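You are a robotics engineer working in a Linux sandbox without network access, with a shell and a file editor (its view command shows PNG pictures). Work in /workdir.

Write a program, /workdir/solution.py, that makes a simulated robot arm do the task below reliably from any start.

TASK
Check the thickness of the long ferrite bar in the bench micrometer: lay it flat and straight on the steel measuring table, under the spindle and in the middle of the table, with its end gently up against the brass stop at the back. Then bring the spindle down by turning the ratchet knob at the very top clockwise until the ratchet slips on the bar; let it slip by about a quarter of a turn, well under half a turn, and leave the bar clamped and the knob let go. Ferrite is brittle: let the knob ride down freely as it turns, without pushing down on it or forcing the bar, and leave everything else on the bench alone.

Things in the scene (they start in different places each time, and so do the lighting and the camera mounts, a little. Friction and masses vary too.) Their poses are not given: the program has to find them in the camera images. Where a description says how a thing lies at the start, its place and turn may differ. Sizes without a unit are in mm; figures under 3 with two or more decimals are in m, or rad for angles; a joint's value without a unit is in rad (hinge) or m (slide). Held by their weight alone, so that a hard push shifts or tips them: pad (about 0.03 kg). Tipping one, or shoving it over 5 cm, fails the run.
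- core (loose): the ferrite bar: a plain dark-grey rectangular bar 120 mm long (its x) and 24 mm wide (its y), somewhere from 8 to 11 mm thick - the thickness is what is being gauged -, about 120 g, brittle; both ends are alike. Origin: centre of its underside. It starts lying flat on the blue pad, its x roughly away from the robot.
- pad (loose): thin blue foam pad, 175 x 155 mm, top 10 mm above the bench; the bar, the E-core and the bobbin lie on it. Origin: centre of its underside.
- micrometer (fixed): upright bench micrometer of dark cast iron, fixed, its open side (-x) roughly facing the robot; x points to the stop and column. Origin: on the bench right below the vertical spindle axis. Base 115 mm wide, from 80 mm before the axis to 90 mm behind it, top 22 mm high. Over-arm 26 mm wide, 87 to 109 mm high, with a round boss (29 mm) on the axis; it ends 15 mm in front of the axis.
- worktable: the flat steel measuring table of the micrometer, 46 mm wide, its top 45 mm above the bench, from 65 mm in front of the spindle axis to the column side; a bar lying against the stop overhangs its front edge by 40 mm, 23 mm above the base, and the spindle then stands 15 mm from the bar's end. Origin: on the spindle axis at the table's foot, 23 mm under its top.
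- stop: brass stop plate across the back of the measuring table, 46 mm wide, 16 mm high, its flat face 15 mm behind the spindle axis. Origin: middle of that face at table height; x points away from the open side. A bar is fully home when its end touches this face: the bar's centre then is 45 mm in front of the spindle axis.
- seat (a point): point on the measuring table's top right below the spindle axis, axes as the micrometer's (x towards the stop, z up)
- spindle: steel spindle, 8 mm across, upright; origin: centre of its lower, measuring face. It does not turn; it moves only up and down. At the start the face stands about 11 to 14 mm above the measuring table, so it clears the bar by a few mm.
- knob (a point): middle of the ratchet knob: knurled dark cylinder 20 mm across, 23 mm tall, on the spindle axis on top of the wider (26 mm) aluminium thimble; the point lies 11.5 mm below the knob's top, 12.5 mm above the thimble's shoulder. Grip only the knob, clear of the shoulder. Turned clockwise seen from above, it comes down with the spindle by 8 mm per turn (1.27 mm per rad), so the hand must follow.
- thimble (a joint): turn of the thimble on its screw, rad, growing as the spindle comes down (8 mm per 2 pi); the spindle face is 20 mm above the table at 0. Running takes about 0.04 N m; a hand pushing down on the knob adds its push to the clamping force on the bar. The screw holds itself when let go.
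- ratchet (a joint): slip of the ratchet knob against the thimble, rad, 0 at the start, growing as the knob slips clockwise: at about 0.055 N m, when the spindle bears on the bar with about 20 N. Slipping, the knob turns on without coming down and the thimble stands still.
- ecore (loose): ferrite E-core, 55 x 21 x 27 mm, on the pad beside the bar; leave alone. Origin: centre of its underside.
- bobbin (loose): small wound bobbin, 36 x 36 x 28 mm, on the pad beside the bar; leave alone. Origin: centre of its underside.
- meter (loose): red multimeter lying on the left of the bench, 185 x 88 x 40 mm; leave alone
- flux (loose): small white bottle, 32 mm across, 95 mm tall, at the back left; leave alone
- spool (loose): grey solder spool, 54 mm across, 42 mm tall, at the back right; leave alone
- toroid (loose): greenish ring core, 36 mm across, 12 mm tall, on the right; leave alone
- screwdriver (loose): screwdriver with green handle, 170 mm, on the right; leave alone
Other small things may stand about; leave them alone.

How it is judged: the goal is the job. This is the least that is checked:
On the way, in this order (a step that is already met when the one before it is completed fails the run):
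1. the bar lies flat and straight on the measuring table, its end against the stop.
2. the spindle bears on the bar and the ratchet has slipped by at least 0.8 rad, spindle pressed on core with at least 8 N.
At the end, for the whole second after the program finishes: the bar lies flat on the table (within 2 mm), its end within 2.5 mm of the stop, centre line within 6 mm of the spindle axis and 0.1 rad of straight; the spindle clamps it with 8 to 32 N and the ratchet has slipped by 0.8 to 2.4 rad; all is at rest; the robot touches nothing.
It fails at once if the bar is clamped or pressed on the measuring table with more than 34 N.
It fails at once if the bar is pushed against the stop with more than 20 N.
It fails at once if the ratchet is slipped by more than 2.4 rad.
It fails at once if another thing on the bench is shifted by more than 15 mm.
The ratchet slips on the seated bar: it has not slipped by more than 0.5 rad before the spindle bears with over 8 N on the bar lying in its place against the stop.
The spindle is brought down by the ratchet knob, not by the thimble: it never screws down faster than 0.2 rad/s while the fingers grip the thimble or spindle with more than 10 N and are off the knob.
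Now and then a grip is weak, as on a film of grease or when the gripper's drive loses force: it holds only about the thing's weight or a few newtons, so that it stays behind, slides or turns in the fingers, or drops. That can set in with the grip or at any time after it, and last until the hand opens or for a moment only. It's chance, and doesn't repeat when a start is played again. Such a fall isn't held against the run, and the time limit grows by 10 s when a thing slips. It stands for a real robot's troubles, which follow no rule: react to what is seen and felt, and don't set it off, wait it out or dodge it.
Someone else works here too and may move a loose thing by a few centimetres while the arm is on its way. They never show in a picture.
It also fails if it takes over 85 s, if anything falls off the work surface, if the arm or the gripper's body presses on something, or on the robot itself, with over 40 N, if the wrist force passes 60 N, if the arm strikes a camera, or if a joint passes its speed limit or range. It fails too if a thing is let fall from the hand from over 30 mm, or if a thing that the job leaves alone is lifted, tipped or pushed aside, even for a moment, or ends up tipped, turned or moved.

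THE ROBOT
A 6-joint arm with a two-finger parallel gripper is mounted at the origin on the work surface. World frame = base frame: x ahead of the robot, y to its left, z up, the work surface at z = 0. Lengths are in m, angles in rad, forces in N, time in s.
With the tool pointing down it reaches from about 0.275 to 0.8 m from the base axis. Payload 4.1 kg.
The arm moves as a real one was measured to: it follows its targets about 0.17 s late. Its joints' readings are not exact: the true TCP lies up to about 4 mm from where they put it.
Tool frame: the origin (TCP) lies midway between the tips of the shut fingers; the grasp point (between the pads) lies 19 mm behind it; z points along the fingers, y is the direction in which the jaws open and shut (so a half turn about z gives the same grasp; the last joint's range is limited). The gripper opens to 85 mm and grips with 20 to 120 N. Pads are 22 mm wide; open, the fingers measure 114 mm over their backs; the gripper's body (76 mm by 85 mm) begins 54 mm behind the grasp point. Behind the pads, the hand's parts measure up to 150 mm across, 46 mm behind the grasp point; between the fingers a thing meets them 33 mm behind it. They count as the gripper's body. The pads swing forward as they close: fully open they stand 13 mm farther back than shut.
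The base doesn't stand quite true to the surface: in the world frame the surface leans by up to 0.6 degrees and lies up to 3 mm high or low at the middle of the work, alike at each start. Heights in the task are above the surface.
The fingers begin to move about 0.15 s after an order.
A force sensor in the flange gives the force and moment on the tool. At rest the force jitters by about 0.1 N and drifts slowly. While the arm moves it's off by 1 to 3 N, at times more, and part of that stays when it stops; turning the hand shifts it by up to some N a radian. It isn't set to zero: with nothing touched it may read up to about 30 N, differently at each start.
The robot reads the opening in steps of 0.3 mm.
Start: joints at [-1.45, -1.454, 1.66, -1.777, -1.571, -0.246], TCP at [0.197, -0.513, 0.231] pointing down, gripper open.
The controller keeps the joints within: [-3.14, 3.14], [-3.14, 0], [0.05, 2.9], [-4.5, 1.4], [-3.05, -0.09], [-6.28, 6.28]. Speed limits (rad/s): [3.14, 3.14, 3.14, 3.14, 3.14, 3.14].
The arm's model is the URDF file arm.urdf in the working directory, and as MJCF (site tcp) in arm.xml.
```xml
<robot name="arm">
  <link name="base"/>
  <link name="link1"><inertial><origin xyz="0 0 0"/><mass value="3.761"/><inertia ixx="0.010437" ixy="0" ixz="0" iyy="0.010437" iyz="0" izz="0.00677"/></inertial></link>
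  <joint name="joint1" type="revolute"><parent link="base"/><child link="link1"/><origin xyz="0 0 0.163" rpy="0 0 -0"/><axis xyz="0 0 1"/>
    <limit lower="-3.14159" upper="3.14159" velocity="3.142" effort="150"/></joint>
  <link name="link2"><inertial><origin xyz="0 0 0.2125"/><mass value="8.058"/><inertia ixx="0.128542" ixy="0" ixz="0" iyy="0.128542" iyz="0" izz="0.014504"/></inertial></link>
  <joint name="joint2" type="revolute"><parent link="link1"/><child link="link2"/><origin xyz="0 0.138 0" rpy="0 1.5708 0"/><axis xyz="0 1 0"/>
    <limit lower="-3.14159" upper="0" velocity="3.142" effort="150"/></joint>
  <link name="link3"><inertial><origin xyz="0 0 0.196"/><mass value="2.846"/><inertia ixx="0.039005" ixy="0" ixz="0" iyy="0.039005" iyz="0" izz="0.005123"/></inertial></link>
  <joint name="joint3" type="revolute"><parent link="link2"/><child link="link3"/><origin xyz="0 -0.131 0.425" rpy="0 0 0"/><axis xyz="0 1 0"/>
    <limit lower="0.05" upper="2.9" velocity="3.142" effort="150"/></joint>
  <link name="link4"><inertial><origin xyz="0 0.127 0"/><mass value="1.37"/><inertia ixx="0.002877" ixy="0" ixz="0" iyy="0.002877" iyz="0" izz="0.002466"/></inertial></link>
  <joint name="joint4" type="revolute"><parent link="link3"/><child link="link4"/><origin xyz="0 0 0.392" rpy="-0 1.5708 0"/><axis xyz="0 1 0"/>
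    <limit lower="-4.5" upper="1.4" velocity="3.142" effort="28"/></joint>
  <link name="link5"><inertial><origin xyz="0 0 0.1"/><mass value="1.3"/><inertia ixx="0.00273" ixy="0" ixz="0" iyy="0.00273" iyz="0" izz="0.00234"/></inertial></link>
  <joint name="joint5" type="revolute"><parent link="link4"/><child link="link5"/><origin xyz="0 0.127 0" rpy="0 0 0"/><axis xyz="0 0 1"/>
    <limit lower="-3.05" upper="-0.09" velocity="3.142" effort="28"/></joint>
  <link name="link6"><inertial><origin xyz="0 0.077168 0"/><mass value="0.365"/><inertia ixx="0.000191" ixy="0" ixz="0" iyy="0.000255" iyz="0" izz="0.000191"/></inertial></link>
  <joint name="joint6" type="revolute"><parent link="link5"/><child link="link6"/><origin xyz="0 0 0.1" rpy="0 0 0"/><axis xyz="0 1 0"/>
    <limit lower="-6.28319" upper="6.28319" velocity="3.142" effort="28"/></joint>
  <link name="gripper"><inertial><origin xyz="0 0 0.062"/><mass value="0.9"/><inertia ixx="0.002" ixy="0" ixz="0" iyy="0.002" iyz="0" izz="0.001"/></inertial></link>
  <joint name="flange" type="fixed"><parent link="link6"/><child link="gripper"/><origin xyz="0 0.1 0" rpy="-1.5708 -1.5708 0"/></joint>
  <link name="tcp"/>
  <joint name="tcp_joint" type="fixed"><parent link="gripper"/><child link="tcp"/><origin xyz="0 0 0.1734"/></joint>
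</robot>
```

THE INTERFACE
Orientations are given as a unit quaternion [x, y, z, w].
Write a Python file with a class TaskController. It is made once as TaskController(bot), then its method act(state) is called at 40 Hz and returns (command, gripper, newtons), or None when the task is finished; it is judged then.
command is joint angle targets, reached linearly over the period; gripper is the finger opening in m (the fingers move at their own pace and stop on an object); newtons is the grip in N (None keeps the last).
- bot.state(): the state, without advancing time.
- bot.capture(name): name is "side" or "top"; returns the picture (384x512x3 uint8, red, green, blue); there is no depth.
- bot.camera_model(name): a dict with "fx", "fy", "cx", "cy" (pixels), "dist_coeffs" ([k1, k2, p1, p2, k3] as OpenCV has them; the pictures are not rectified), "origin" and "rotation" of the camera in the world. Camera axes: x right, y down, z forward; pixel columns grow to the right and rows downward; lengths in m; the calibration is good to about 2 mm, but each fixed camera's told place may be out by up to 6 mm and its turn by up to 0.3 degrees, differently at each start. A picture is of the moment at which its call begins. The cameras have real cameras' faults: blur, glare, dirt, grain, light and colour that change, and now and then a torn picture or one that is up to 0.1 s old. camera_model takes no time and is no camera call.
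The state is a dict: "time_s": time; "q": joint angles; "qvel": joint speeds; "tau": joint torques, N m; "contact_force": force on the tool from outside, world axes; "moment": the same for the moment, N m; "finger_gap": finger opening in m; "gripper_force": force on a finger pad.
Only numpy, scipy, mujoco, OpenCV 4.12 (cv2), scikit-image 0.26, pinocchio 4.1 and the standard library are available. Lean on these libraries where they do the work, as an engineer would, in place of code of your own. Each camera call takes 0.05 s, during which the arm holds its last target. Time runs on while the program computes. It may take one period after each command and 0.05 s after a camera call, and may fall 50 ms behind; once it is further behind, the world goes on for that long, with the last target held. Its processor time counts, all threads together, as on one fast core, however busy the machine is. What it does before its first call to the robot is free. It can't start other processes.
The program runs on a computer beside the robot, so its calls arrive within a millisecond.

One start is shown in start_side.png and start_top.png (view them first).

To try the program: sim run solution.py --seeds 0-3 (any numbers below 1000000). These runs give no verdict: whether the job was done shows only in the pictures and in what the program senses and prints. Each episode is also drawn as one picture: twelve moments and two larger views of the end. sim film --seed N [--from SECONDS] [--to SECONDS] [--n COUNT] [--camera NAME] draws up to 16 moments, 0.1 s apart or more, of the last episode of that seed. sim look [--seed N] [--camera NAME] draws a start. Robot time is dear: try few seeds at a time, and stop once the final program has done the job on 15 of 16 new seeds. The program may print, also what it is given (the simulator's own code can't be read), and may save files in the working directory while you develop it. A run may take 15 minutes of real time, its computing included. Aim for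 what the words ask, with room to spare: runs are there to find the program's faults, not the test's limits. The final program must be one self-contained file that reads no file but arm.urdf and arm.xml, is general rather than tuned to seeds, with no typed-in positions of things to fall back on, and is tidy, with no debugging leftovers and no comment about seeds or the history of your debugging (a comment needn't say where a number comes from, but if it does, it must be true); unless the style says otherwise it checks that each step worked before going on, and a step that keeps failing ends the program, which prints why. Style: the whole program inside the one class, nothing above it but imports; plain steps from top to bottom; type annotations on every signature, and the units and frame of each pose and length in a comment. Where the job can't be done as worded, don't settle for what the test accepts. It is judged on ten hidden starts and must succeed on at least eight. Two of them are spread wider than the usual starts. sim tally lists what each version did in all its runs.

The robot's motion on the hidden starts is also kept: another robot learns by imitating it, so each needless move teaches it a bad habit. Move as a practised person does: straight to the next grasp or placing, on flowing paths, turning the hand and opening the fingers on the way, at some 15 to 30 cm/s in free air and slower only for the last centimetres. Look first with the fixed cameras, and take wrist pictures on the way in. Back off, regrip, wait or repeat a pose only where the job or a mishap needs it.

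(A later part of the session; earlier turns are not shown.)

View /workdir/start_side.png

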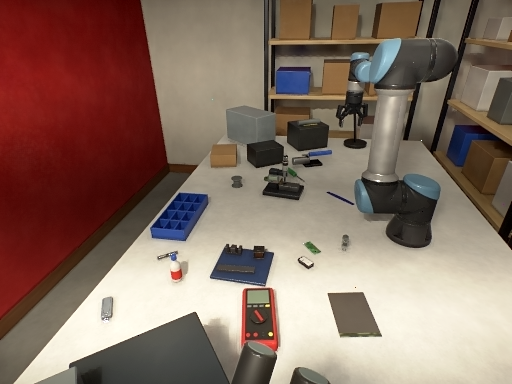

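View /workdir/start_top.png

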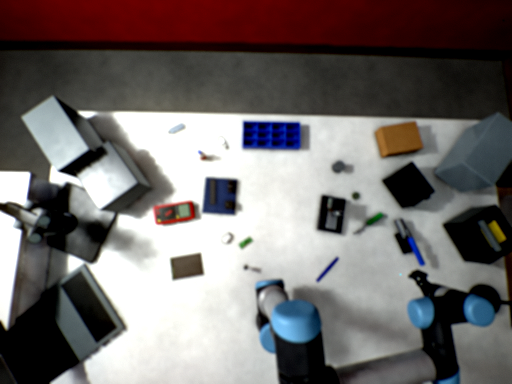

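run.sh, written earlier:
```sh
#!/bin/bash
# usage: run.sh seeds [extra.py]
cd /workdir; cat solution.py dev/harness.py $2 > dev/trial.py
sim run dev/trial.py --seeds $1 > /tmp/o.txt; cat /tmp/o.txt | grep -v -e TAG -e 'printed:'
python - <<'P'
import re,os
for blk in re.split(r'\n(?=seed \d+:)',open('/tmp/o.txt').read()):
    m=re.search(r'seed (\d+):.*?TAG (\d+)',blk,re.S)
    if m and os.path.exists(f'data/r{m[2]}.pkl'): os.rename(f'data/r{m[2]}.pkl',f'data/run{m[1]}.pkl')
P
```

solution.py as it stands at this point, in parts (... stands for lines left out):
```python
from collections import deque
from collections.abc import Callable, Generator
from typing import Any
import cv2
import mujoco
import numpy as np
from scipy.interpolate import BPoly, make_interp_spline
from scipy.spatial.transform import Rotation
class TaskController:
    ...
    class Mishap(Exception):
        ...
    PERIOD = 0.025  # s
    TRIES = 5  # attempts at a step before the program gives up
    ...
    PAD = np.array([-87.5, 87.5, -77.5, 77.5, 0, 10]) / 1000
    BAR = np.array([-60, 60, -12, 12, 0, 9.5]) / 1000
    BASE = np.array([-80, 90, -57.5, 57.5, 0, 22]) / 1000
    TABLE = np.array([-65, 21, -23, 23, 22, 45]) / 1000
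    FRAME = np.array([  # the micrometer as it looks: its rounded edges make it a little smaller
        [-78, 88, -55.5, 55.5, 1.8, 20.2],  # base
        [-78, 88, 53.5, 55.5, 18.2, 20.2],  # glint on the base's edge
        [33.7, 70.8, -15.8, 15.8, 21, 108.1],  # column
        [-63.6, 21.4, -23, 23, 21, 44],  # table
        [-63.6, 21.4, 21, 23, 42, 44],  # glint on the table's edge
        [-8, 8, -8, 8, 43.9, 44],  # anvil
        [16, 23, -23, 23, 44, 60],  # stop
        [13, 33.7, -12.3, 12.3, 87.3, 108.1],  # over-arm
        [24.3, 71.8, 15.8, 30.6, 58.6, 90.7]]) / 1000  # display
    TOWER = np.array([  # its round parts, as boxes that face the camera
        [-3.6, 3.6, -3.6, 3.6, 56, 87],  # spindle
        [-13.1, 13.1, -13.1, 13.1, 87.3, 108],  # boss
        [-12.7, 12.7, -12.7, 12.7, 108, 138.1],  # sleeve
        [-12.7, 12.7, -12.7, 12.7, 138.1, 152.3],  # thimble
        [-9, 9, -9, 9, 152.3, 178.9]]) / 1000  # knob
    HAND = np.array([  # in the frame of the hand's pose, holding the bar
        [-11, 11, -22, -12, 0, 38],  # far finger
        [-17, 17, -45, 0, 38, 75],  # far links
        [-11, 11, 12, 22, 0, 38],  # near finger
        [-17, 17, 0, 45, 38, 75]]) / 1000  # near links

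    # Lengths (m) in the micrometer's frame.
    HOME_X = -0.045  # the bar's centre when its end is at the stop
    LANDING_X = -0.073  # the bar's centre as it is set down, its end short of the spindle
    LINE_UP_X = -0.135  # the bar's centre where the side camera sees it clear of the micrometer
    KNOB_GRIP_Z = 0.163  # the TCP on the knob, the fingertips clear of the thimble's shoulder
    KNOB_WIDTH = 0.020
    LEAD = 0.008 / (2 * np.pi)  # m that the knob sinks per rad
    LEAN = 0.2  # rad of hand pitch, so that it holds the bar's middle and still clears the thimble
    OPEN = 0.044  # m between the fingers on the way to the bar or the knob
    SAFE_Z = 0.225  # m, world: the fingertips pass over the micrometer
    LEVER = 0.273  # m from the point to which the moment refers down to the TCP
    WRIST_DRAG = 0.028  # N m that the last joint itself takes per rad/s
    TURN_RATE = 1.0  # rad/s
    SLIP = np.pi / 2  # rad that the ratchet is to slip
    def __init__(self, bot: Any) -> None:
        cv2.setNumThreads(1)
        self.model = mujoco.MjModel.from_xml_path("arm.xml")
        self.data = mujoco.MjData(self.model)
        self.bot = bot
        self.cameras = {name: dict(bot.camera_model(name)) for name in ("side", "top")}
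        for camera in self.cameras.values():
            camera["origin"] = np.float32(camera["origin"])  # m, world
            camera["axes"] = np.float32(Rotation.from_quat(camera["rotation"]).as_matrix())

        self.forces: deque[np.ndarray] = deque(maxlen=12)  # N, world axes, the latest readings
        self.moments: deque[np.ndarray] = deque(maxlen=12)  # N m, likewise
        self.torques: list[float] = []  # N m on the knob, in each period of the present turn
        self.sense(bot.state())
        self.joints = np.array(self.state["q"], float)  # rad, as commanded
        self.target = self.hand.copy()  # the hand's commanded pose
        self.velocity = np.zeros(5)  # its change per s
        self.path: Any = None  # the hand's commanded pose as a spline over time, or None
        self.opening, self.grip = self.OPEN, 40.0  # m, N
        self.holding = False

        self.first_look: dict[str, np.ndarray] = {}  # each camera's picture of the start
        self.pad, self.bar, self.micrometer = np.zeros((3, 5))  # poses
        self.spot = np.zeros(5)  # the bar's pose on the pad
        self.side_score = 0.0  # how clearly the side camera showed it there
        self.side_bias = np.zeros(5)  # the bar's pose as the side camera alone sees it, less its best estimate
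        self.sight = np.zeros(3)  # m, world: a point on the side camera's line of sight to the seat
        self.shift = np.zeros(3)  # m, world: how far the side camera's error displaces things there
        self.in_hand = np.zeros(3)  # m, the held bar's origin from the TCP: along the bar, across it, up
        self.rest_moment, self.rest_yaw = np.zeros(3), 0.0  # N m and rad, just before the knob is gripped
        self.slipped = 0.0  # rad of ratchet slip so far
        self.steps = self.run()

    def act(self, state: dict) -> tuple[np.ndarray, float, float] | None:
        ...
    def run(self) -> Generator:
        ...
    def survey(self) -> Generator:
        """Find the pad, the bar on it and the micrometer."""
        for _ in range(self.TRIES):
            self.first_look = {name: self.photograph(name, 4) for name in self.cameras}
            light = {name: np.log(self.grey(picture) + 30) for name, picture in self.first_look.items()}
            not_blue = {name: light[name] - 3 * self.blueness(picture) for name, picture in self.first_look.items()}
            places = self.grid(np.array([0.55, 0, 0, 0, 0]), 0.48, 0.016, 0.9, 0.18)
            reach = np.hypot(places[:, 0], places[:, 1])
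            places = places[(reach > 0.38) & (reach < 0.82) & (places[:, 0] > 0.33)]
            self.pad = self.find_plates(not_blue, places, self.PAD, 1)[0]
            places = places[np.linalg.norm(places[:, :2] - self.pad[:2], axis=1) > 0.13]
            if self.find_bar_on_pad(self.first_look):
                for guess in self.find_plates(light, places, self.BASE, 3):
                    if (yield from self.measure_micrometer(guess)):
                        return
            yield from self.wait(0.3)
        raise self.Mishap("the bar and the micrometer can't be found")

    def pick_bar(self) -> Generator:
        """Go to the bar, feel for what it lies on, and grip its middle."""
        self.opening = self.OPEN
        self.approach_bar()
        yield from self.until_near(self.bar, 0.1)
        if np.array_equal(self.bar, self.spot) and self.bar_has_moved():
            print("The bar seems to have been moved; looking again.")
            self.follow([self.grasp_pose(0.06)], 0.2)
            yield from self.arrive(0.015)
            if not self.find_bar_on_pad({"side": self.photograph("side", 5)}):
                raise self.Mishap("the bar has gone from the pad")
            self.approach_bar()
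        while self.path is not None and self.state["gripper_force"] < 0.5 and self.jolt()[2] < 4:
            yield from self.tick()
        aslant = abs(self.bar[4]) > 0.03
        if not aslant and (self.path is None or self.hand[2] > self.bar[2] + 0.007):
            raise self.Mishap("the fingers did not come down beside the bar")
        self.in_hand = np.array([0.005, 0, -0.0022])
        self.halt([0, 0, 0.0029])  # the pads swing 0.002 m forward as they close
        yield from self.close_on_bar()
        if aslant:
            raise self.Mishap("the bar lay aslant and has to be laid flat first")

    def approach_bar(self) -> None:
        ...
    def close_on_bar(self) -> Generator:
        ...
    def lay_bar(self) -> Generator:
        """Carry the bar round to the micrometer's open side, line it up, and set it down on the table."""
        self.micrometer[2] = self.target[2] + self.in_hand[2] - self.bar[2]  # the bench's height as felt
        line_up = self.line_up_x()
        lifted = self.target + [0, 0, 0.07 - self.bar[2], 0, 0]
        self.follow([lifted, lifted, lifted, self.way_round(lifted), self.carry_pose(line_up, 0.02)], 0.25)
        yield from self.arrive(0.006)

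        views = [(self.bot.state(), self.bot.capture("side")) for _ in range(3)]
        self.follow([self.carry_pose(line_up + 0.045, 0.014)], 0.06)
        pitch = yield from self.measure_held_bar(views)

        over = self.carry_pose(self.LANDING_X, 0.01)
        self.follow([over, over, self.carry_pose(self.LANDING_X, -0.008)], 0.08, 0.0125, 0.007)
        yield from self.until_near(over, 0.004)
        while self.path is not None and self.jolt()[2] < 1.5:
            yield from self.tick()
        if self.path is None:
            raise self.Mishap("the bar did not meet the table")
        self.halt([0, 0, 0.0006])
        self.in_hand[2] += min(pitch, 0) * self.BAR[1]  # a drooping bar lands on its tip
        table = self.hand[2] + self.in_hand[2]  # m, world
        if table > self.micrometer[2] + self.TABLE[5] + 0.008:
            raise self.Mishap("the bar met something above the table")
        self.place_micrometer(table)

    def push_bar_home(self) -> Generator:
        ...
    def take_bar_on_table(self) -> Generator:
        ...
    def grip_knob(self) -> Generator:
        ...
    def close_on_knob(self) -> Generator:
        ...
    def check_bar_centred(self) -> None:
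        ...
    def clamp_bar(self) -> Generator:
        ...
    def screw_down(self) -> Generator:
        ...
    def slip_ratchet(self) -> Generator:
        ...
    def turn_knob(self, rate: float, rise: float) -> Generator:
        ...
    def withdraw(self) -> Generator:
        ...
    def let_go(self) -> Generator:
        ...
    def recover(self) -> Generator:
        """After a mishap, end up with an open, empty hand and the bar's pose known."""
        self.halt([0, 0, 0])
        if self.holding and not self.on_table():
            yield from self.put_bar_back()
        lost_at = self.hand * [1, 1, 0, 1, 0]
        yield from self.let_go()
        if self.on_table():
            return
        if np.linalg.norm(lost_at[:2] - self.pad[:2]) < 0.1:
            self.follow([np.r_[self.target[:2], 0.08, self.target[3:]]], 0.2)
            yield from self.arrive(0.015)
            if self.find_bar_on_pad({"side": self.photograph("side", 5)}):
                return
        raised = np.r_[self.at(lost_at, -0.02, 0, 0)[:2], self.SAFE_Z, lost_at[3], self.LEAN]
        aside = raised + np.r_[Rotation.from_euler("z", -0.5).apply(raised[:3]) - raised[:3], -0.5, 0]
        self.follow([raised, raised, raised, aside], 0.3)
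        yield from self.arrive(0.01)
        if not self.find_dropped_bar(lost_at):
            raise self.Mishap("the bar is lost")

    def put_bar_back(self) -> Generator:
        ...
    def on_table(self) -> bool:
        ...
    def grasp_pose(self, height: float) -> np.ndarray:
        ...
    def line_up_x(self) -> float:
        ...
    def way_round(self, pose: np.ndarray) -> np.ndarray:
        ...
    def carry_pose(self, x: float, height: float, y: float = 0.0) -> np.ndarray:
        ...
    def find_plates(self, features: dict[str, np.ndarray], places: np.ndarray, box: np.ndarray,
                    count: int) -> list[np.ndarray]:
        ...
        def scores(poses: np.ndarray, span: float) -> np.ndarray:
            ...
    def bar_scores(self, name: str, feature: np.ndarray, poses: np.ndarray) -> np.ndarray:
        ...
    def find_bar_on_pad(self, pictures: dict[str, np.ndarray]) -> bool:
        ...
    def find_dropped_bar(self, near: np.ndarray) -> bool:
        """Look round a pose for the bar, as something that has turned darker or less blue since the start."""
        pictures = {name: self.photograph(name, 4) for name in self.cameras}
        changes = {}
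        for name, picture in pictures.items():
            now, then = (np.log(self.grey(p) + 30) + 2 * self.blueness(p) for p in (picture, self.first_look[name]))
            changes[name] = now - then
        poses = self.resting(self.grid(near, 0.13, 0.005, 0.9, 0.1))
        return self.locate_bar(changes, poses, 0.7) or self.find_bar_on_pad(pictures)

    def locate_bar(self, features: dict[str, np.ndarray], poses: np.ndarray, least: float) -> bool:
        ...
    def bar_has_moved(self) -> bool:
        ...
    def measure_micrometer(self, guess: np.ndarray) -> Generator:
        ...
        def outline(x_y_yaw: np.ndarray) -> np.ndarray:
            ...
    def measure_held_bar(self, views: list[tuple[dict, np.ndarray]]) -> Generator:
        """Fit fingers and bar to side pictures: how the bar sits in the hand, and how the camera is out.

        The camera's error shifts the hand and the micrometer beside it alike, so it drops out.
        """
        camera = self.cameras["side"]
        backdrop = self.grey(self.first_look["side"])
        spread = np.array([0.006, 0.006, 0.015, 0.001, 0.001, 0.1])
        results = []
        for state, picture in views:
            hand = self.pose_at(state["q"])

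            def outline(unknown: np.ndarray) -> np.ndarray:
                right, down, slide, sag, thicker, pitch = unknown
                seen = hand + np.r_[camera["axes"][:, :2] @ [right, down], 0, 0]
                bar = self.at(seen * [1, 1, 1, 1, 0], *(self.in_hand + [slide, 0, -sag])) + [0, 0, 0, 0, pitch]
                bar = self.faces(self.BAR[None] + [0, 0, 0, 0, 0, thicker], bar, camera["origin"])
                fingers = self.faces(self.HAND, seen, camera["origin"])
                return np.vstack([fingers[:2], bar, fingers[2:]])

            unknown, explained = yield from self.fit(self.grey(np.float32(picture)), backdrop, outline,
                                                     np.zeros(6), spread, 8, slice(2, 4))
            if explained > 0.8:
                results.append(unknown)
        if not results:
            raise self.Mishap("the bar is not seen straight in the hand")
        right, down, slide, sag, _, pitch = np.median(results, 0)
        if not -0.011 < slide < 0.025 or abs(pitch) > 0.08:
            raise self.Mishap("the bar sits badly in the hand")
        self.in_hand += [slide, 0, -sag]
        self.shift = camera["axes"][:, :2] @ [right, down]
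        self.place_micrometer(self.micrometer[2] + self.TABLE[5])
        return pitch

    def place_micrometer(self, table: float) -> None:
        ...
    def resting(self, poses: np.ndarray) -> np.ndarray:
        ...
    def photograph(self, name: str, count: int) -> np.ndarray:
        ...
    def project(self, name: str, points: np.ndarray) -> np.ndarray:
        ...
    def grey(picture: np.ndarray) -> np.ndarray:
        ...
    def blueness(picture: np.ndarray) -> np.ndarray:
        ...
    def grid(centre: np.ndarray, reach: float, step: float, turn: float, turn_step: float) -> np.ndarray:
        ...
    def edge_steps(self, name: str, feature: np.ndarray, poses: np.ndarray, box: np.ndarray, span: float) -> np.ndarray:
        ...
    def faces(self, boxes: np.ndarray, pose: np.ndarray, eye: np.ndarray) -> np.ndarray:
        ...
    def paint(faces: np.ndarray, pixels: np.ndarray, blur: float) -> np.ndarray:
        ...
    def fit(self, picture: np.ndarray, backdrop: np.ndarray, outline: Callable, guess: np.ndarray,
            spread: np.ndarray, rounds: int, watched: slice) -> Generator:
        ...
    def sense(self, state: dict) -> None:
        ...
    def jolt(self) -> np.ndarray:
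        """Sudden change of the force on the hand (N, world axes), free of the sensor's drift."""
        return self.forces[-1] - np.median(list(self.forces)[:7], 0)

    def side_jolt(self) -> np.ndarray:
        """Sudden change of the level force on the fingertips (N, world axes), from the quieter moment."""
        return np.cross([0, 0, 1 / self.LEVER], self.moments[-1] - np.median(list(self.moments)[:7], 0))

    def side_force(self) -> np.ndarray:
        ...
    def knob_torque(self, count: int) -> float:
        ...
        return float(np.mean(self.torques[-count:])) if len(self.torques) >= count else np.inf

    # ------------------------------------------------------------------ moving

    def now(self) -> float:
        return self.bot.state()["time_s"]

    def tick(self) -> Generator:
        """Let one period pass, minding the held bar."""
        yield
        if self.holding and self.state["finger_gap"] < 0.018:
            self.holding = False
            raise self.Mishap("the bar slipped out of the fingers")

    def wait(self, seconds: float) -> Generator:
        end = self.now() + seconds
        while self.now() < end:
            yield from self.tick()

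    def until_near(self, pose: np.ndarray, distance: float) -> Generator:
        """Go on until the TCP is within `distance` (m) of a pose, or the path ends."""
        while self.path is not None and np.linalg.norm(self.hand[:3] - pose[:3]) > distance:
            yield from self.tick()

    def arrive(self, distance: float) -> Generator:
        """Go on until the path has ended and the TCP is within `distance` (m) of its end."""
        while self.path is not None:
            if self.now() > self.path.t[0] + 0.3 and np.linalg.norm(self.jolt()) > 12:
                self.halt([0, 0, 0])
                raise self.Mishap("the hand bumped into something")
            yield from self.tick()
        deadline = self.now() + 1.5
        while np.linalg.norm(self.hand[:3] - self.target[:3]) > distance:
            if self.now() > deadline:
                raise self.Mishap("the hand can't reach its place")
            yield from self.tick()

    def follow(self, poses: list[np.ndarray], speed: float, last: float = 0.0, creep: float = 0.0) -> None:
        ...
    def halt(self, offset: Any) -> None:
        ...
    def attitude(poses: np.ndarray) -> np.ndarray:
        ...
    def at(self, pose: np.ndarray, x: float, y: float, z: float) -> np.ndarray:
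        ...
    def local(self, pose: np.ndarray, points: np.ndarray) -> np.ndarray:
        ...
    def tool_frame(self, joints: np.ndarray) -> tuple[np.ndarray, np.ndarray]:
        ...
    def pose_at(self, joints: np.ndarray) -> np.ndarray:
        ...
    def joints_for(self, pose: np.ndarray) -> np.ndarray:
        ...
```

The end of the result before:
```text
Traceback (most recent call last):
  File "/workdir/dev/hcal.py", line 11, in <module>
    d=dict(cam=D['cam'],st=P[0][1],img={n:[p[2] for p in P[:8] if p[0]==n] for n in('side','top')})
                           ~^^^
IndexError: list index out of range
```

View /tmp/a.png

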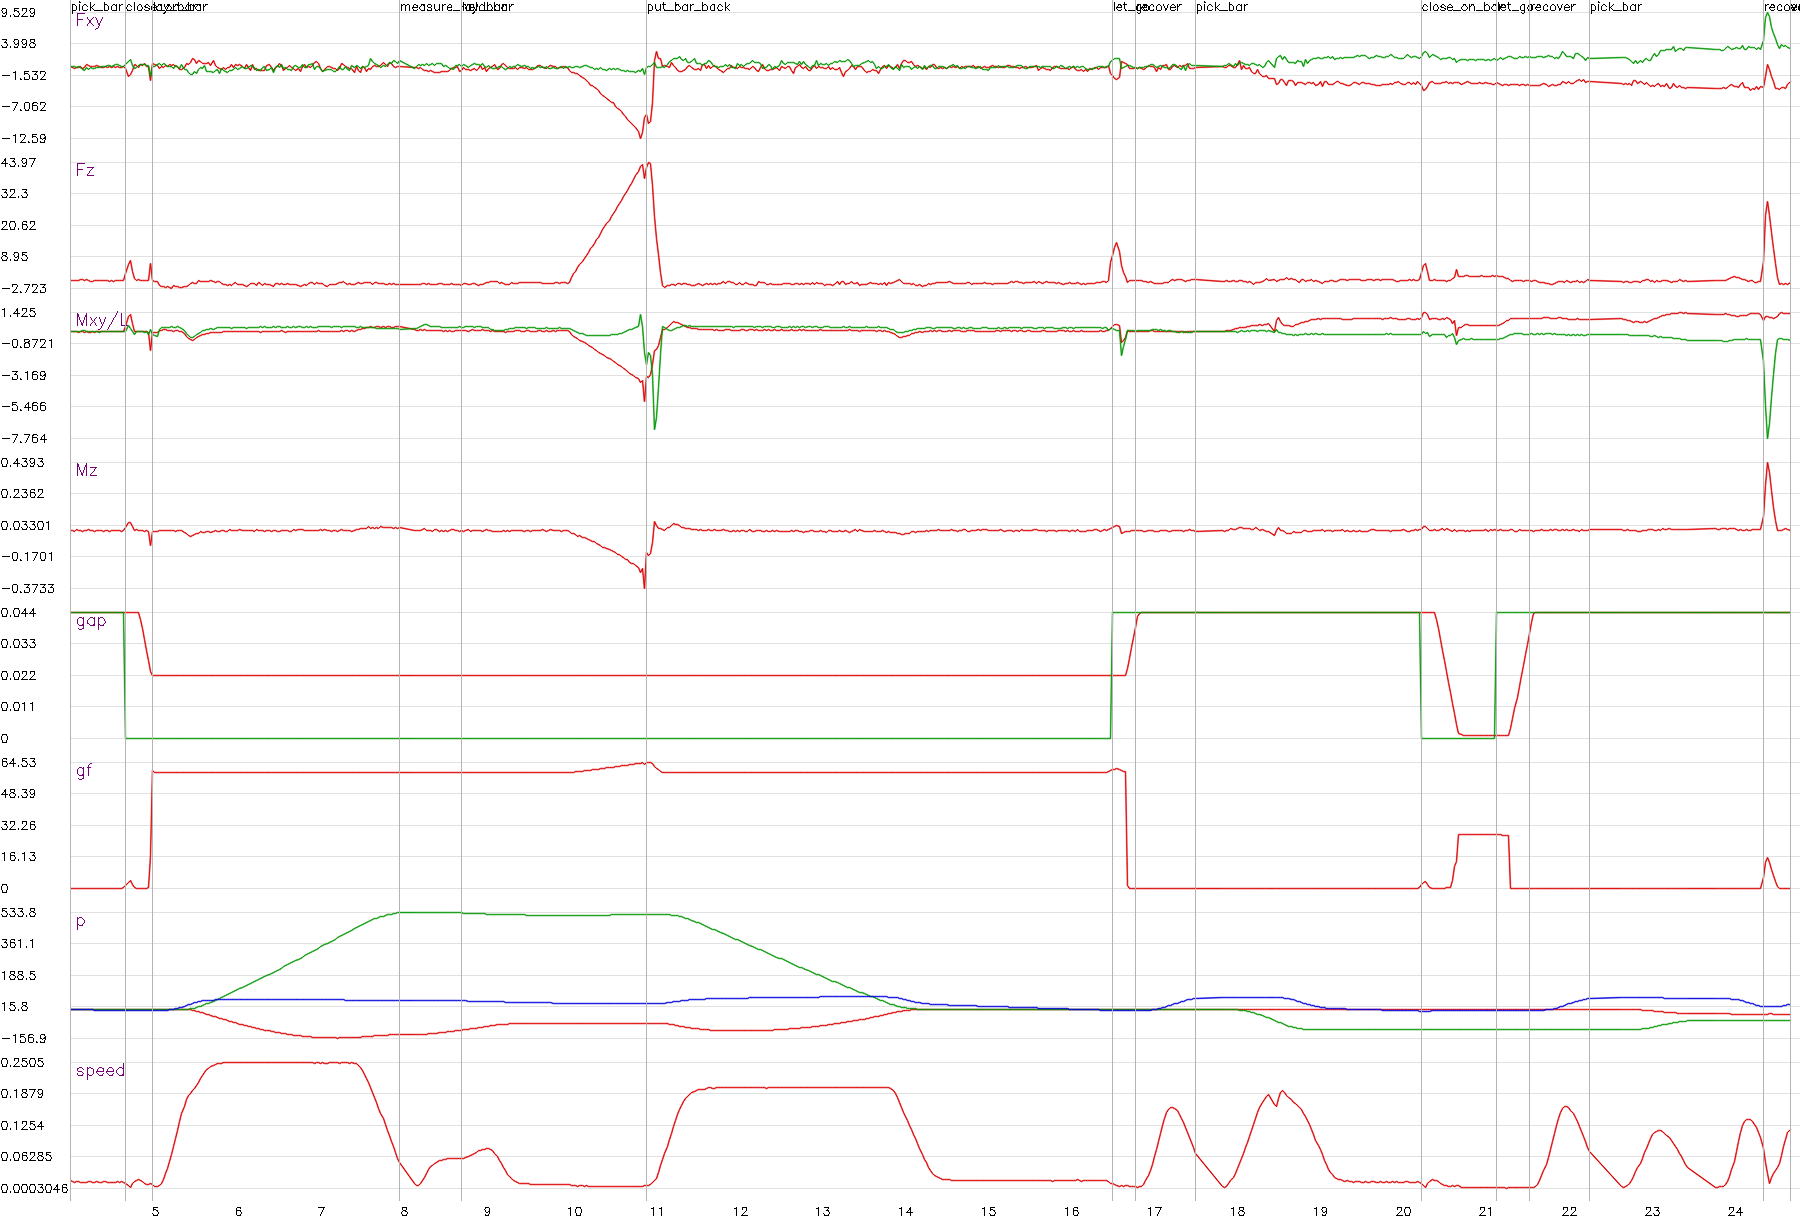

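```bash
cd /workdir; OMP_NUM_THREADS=1 python dev/hcal.py 1 2 3 4 5 7
```

View /tmp/a.png

```text
{'fw': 9.4, 'fo': 17.7, 'z0': 3.9, 'z1': 35.8, 'lw': 11.6, 'lo': 35.2, 'l1': 54.8, 'mw': 13.4, 'mo': 47.8, 'e': 1.0}
{'fw': 9.9, 'fo': 17.4, 'z0': 4.3, 'z1': 36.9, 'lw': 10.6, 'lo': 35.7, 'l1': 54.1, 'mw': 12.6, 'mo': 47.3, 'e': 1.0}
{'fw': 9.6, 'fo': 17.0, 'z0': 4.3, 'z1': 37.5, 'lw': 9.9, 'lo': 35.4, 'l1': 54.2, 'mw': 12.5, 'mo': 46.9, 'e': 1.0}
{'fw': 9.7, 'fo': 16.9, 'z0': 4.2, 'z1': 38.2, 'lw': 9.5, 'lo': 35.2, 'l1': 54.1, 'mw': 12.3, 'mo': 46.9, 'e': 1.0}
[[ -0.5   -1.49   3.45  -0.09 -14.81   0.98]
 [-10.78   3.21  -1.6    1.18 -13.69   0.98]
 [ -0.31  -5.27  -5.73   1.5  -26.21   0.98]
 [ -4.21   1.8   -2.08   0.86 -12.38   0.97]
 [ -2.13  -1.33  -1.28  -1.06  -6.36   0.98]
 [ -4.36  -0.65   0.93   1.22 -10.64   0.97]]
[0.63 0.95 1.11 2.42 0.9  1.07 1.1  1.01 1.28]
```

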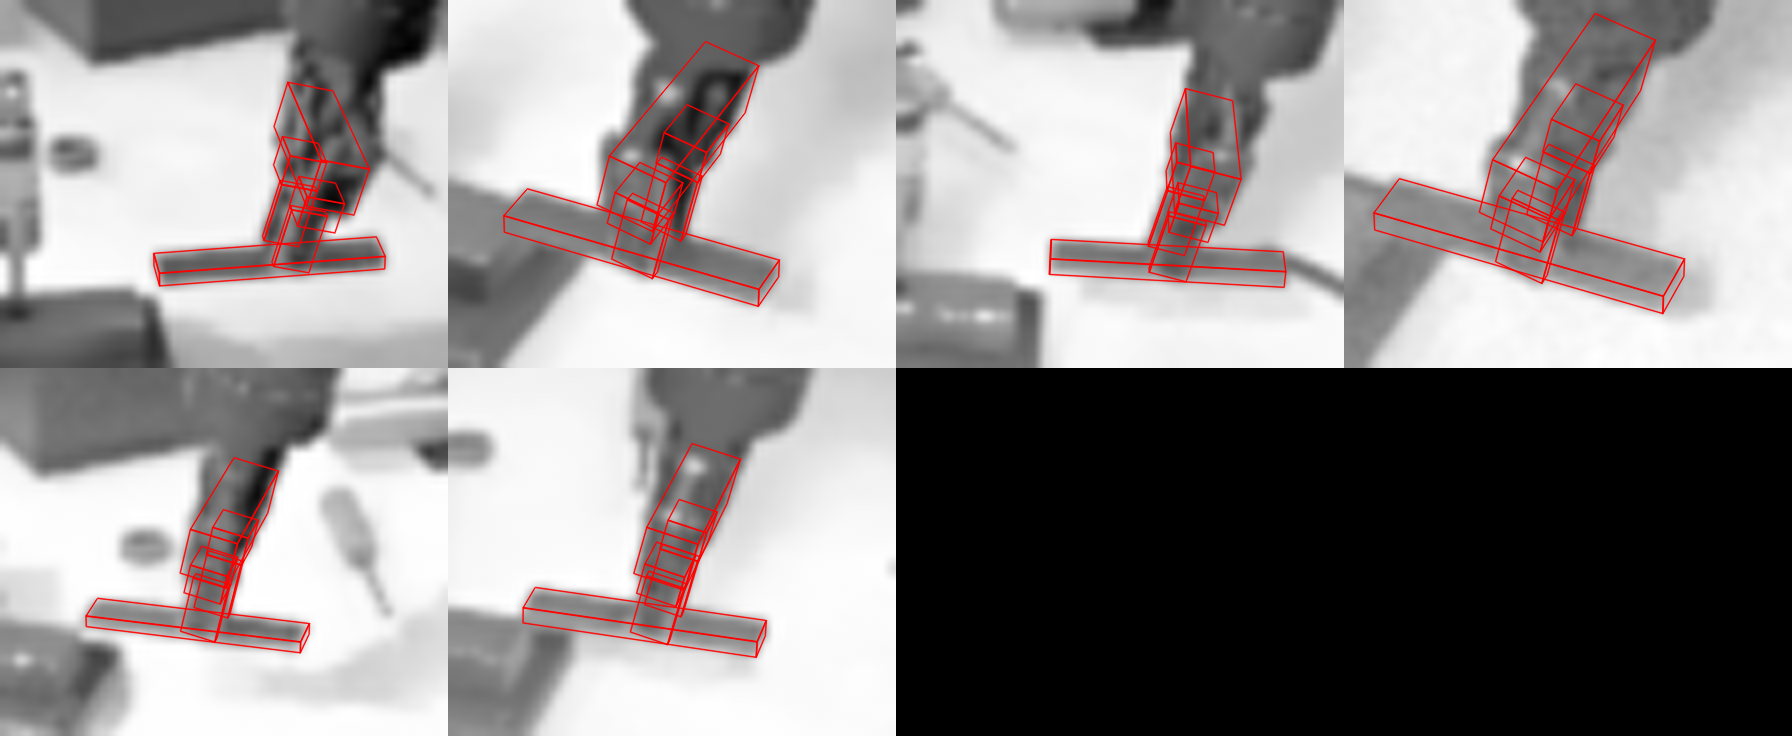

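```bash
cd /workdir; cat > dev/ed.py <<'E'
import re
class Ed:
    def __init__(e): e.s=open('/workdir/solution.py').read()
    def rep(e,a,b):
        assert e.s.count(a)==1,(e.s.count(a),a); e.s=e.s.replace(a,b)
    def fn(e,name,new):
        m=re.search(r'    def %s\(.*?(?=\n    def |\n    @static|\n    # ---|\Z)'%name,e.s,re.S); assert m,name
        e.s=e.s[:m.start()]+new.strip('\n')+'\n'+e.s[m.end():]
    def save(e): open('/workdir/solution.py','w').write(e.s)
E
python - <<'E'
import sys; sys.path.insert(0,'dev')
from ed import *
e=Ed()
a=e.s.index('    HAND = np.array(['); b=e.s.index('    # Lengths (m) in the micrometer')
e.s=e.s[:a]+'''    HAND = np.array([  # in the frame of the hand's pose, as it looks when holding the bar
        [-9.7, 9.7, -17, -12, 4.2, 38],  # far finger
        [-9.7, 9.7, -35, -12, 38, 54],  # far link
        [-9.7, 9.7, 12, 17, 4.2, 38],  # near finger
        [-9.7, 9.7, 12, 35, 38, 54],  # near link
        [-12.4, 12.4, -47, 47, 54, 80]]) / 1000  # knuckles
    HELD_BAR = BAR + np.array([1, -1, 1, -1, 1, -0.5]) / 1000  # the bar as it looks

'''+e.s[b:]
e.rep('spread = np.array([0.006, 0.006, 0.015, 0.001, 0.001, 0.1])','spread = np.array([0.006, 0.006, 0.015, 0.001, 0.1])  # m, but the last in rad')
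e.rep('right, down, slide, sag, thicker, pitch = unknown','right, down, slide, thicker, pitch = unknown')
e.rep('[slide, 0, -sag])) +','[slide, 0, 0])) +')
e.rep('self.BAR[None] + [0, 0, 0, 0, 0, thicker]','self.HELD_BAR[None] + [0, 0, 0, 0, 0, thicker]')
e.rep('np.zeros(6), spread, 8','np.zeros(5), spread, 8')
e.rep('right, down, slide, sag, _, pitch','right, down, slide, _, pitch')
e.rep('self.in_hand += [slide, 0, -sag]','self.in_hand[0] += slide')
e.rep('''        yield from self.until_near(over, 0.004)
        while self.path is not None and self.jolt()[2] < 1.5:
''','''        while self.path is not None and self.jolt()[2] < (1.5 if self.hand[2] < over[2] - 0.003 else 4):
''')
e.rep('min(pitch, 0) * self.BAR[1]','min(pitch + 0.01, 0) * self.BAR[1]')
e.rep('deque(maxlen=12)  # N, world','deque(maxlen=40)  # N, world'); e.rep('deque(maxlen=12)  # N m','deque(maxlen=40)  # N m')
e.rep('np.median(list(self.forces)[:7], 0)','np.median(list(self.forces)[-12:][:7], 0)'); e.rep('np.median(list(self.moments)[:7], 0)','np.median(list(self.moments)[-12:][:7], 0)')
e.fn('tick','''
    def tick(self) -> Generator:
        """Let one period pass, minding the held bar and anything in the hand's way."""
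        yield
        if self.holding and self.state["finger_gap"] < 0.018:
            self.holding = False
            raise self.Mishap("the bar slipped out of the fingers")
        if self.path is not None and self.now() > self.path.t[0] + 0.3:
            up = self.forces[-1][2] - np.median(self.forces, 0)[2]  # N
            sideways = np.linalg.norm((self.moments[-1] - np.median(self.moments, 0))[:2]) / self.LEVER  # N
            if up > 15 or sideways > 10:
                self.halt([0, 0, 0])
                raise self.Mishap("the hand bumped into something")
''')
e.rep('''            if self.now() > self.path.t[0] + 0.3 and np.linalg.norm(self.jolt()) > 12:
                self.halt([0, 0, 0])
                raise self.Mishap("the hand bumped into something")
''','')
e.fn('find_bar_on_pad','''
    def find_bar_on_pad(self, pictures: dict[str, np.ndarray], near: np.ndarray, reach: float, turn: float) -> bool:
        """Look for the bar as a gap in the pad's blue, within `reach` (m) and `turn` (rad) of a pose."""
        blue = {name: self.blueness(picture) for name, picture in pictures.items()}
        poses = self.grid(np.r_[near[:2], self.PAD[5], near[3], 0], reach, 0.005, turn, 0.1)
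        if not self.locate_bar(blue, poses, max(0.06, 0.6 * self.side_score)):
            return False
        self.spot = self.bar.copy()
        self.side_score = self.bar_scores("side", blue["side"], (self.bar + self.side_bias)[None])[0]
        return True

    def find_bar_below_hand(self, near: np.ndarray) -> Generator:
        """Hover over a pose on the pad and look for the bar with the side camera; returns whether it is there."""
        self.follow([np.r_[near[:2], self.PAD[5] + 0.08, near[3], self.LEAN]], 0.2)
        yield from self.arrive(0.015)
        return self.find_bar_on_pad({"side": self.photograph("side", 5)}, near, 0.06, 0.6)
''')
e.rep('self.find_bar_on_pad(self.first_look)','self.find_bar_on_pad(self.first_look, self.pad * [1, 1, 1, 0, 1], 0.075, 1.5)')
e.rep('''            self.follow([self.grasp_pose(0.06)], 0.2)
            yield from self.arrive(0.015)
            if not self.find_bar_on_pad({"side": self.photograph("side", 5)}):
''','''            if not (yield from self.find_bar_below_hand(self.bar)):
''')
e.rep('''        if np.linalg.norm(lost_at[:2] - self.pad[:2]) < 0.1:
            self.follow([np.r_[self.target[:2], 0.08, self.target[3:]]], 0.2)
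            yield from self.arrive(0.015)
            if self.find_bar_on_pad({"side": self.photograph("side", 5)}):
                return
''','''        if np.linalg.norm(lost_at[:2] - self.spot[:2]) < 0.04 and (yield from self.find_bar_below_hand(lost_at)):
            return
''')
e.rep('self.find_bar_on_pad(pictures)','self.find_bar_on_pad(pictures, self.spot, 0.08, 0.9)')
e.save()
E
dev/run.sh 3-4; python dev/summ.py 3 4
```

```text
seed 3: stopped at 12.20 s: the force at the wrist passed 60 N (12.2 s, 0.47 s of it while the program computed)
  peaks (forces smoothed over 0.04 s; joint_speed as a share of its limit): {'wrist_N': 61.57, 'joint_speed': 0.23}
    Trying again: the bar slipped out of the fingers.
    Trying again: the hand bumped into something.
seed 4: ran (21.2 s, 0.2 s of it while the program computed)
  peaks (forces smoothed over 0.04 s; joint_speed as a share of its limit): {'wrist_N': 7.74, 'joint_speed': 0.32}
seed 3 drawn, picture: /workdir/pics/film_39_3.png
seed 4 drawn, picture: /workdir/pics/film_39_4.png
2 run
   3 padz   6.2 pk  7.5 ...IndexError('index 0 is out of  T 11.6
   4 padz   4.1 pk  7.1 | land dz  3.5 pk 5.3 slideFz -0.5 stop  4.2 short  1.6 s  2.4 sag  0.0 | knob dy -0.8 axis-vision [ 3.5 -0.9] knee 2.78 slip 1.58 run 0.074 slipT 0.096 Fz 4.1 T 19.9
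```

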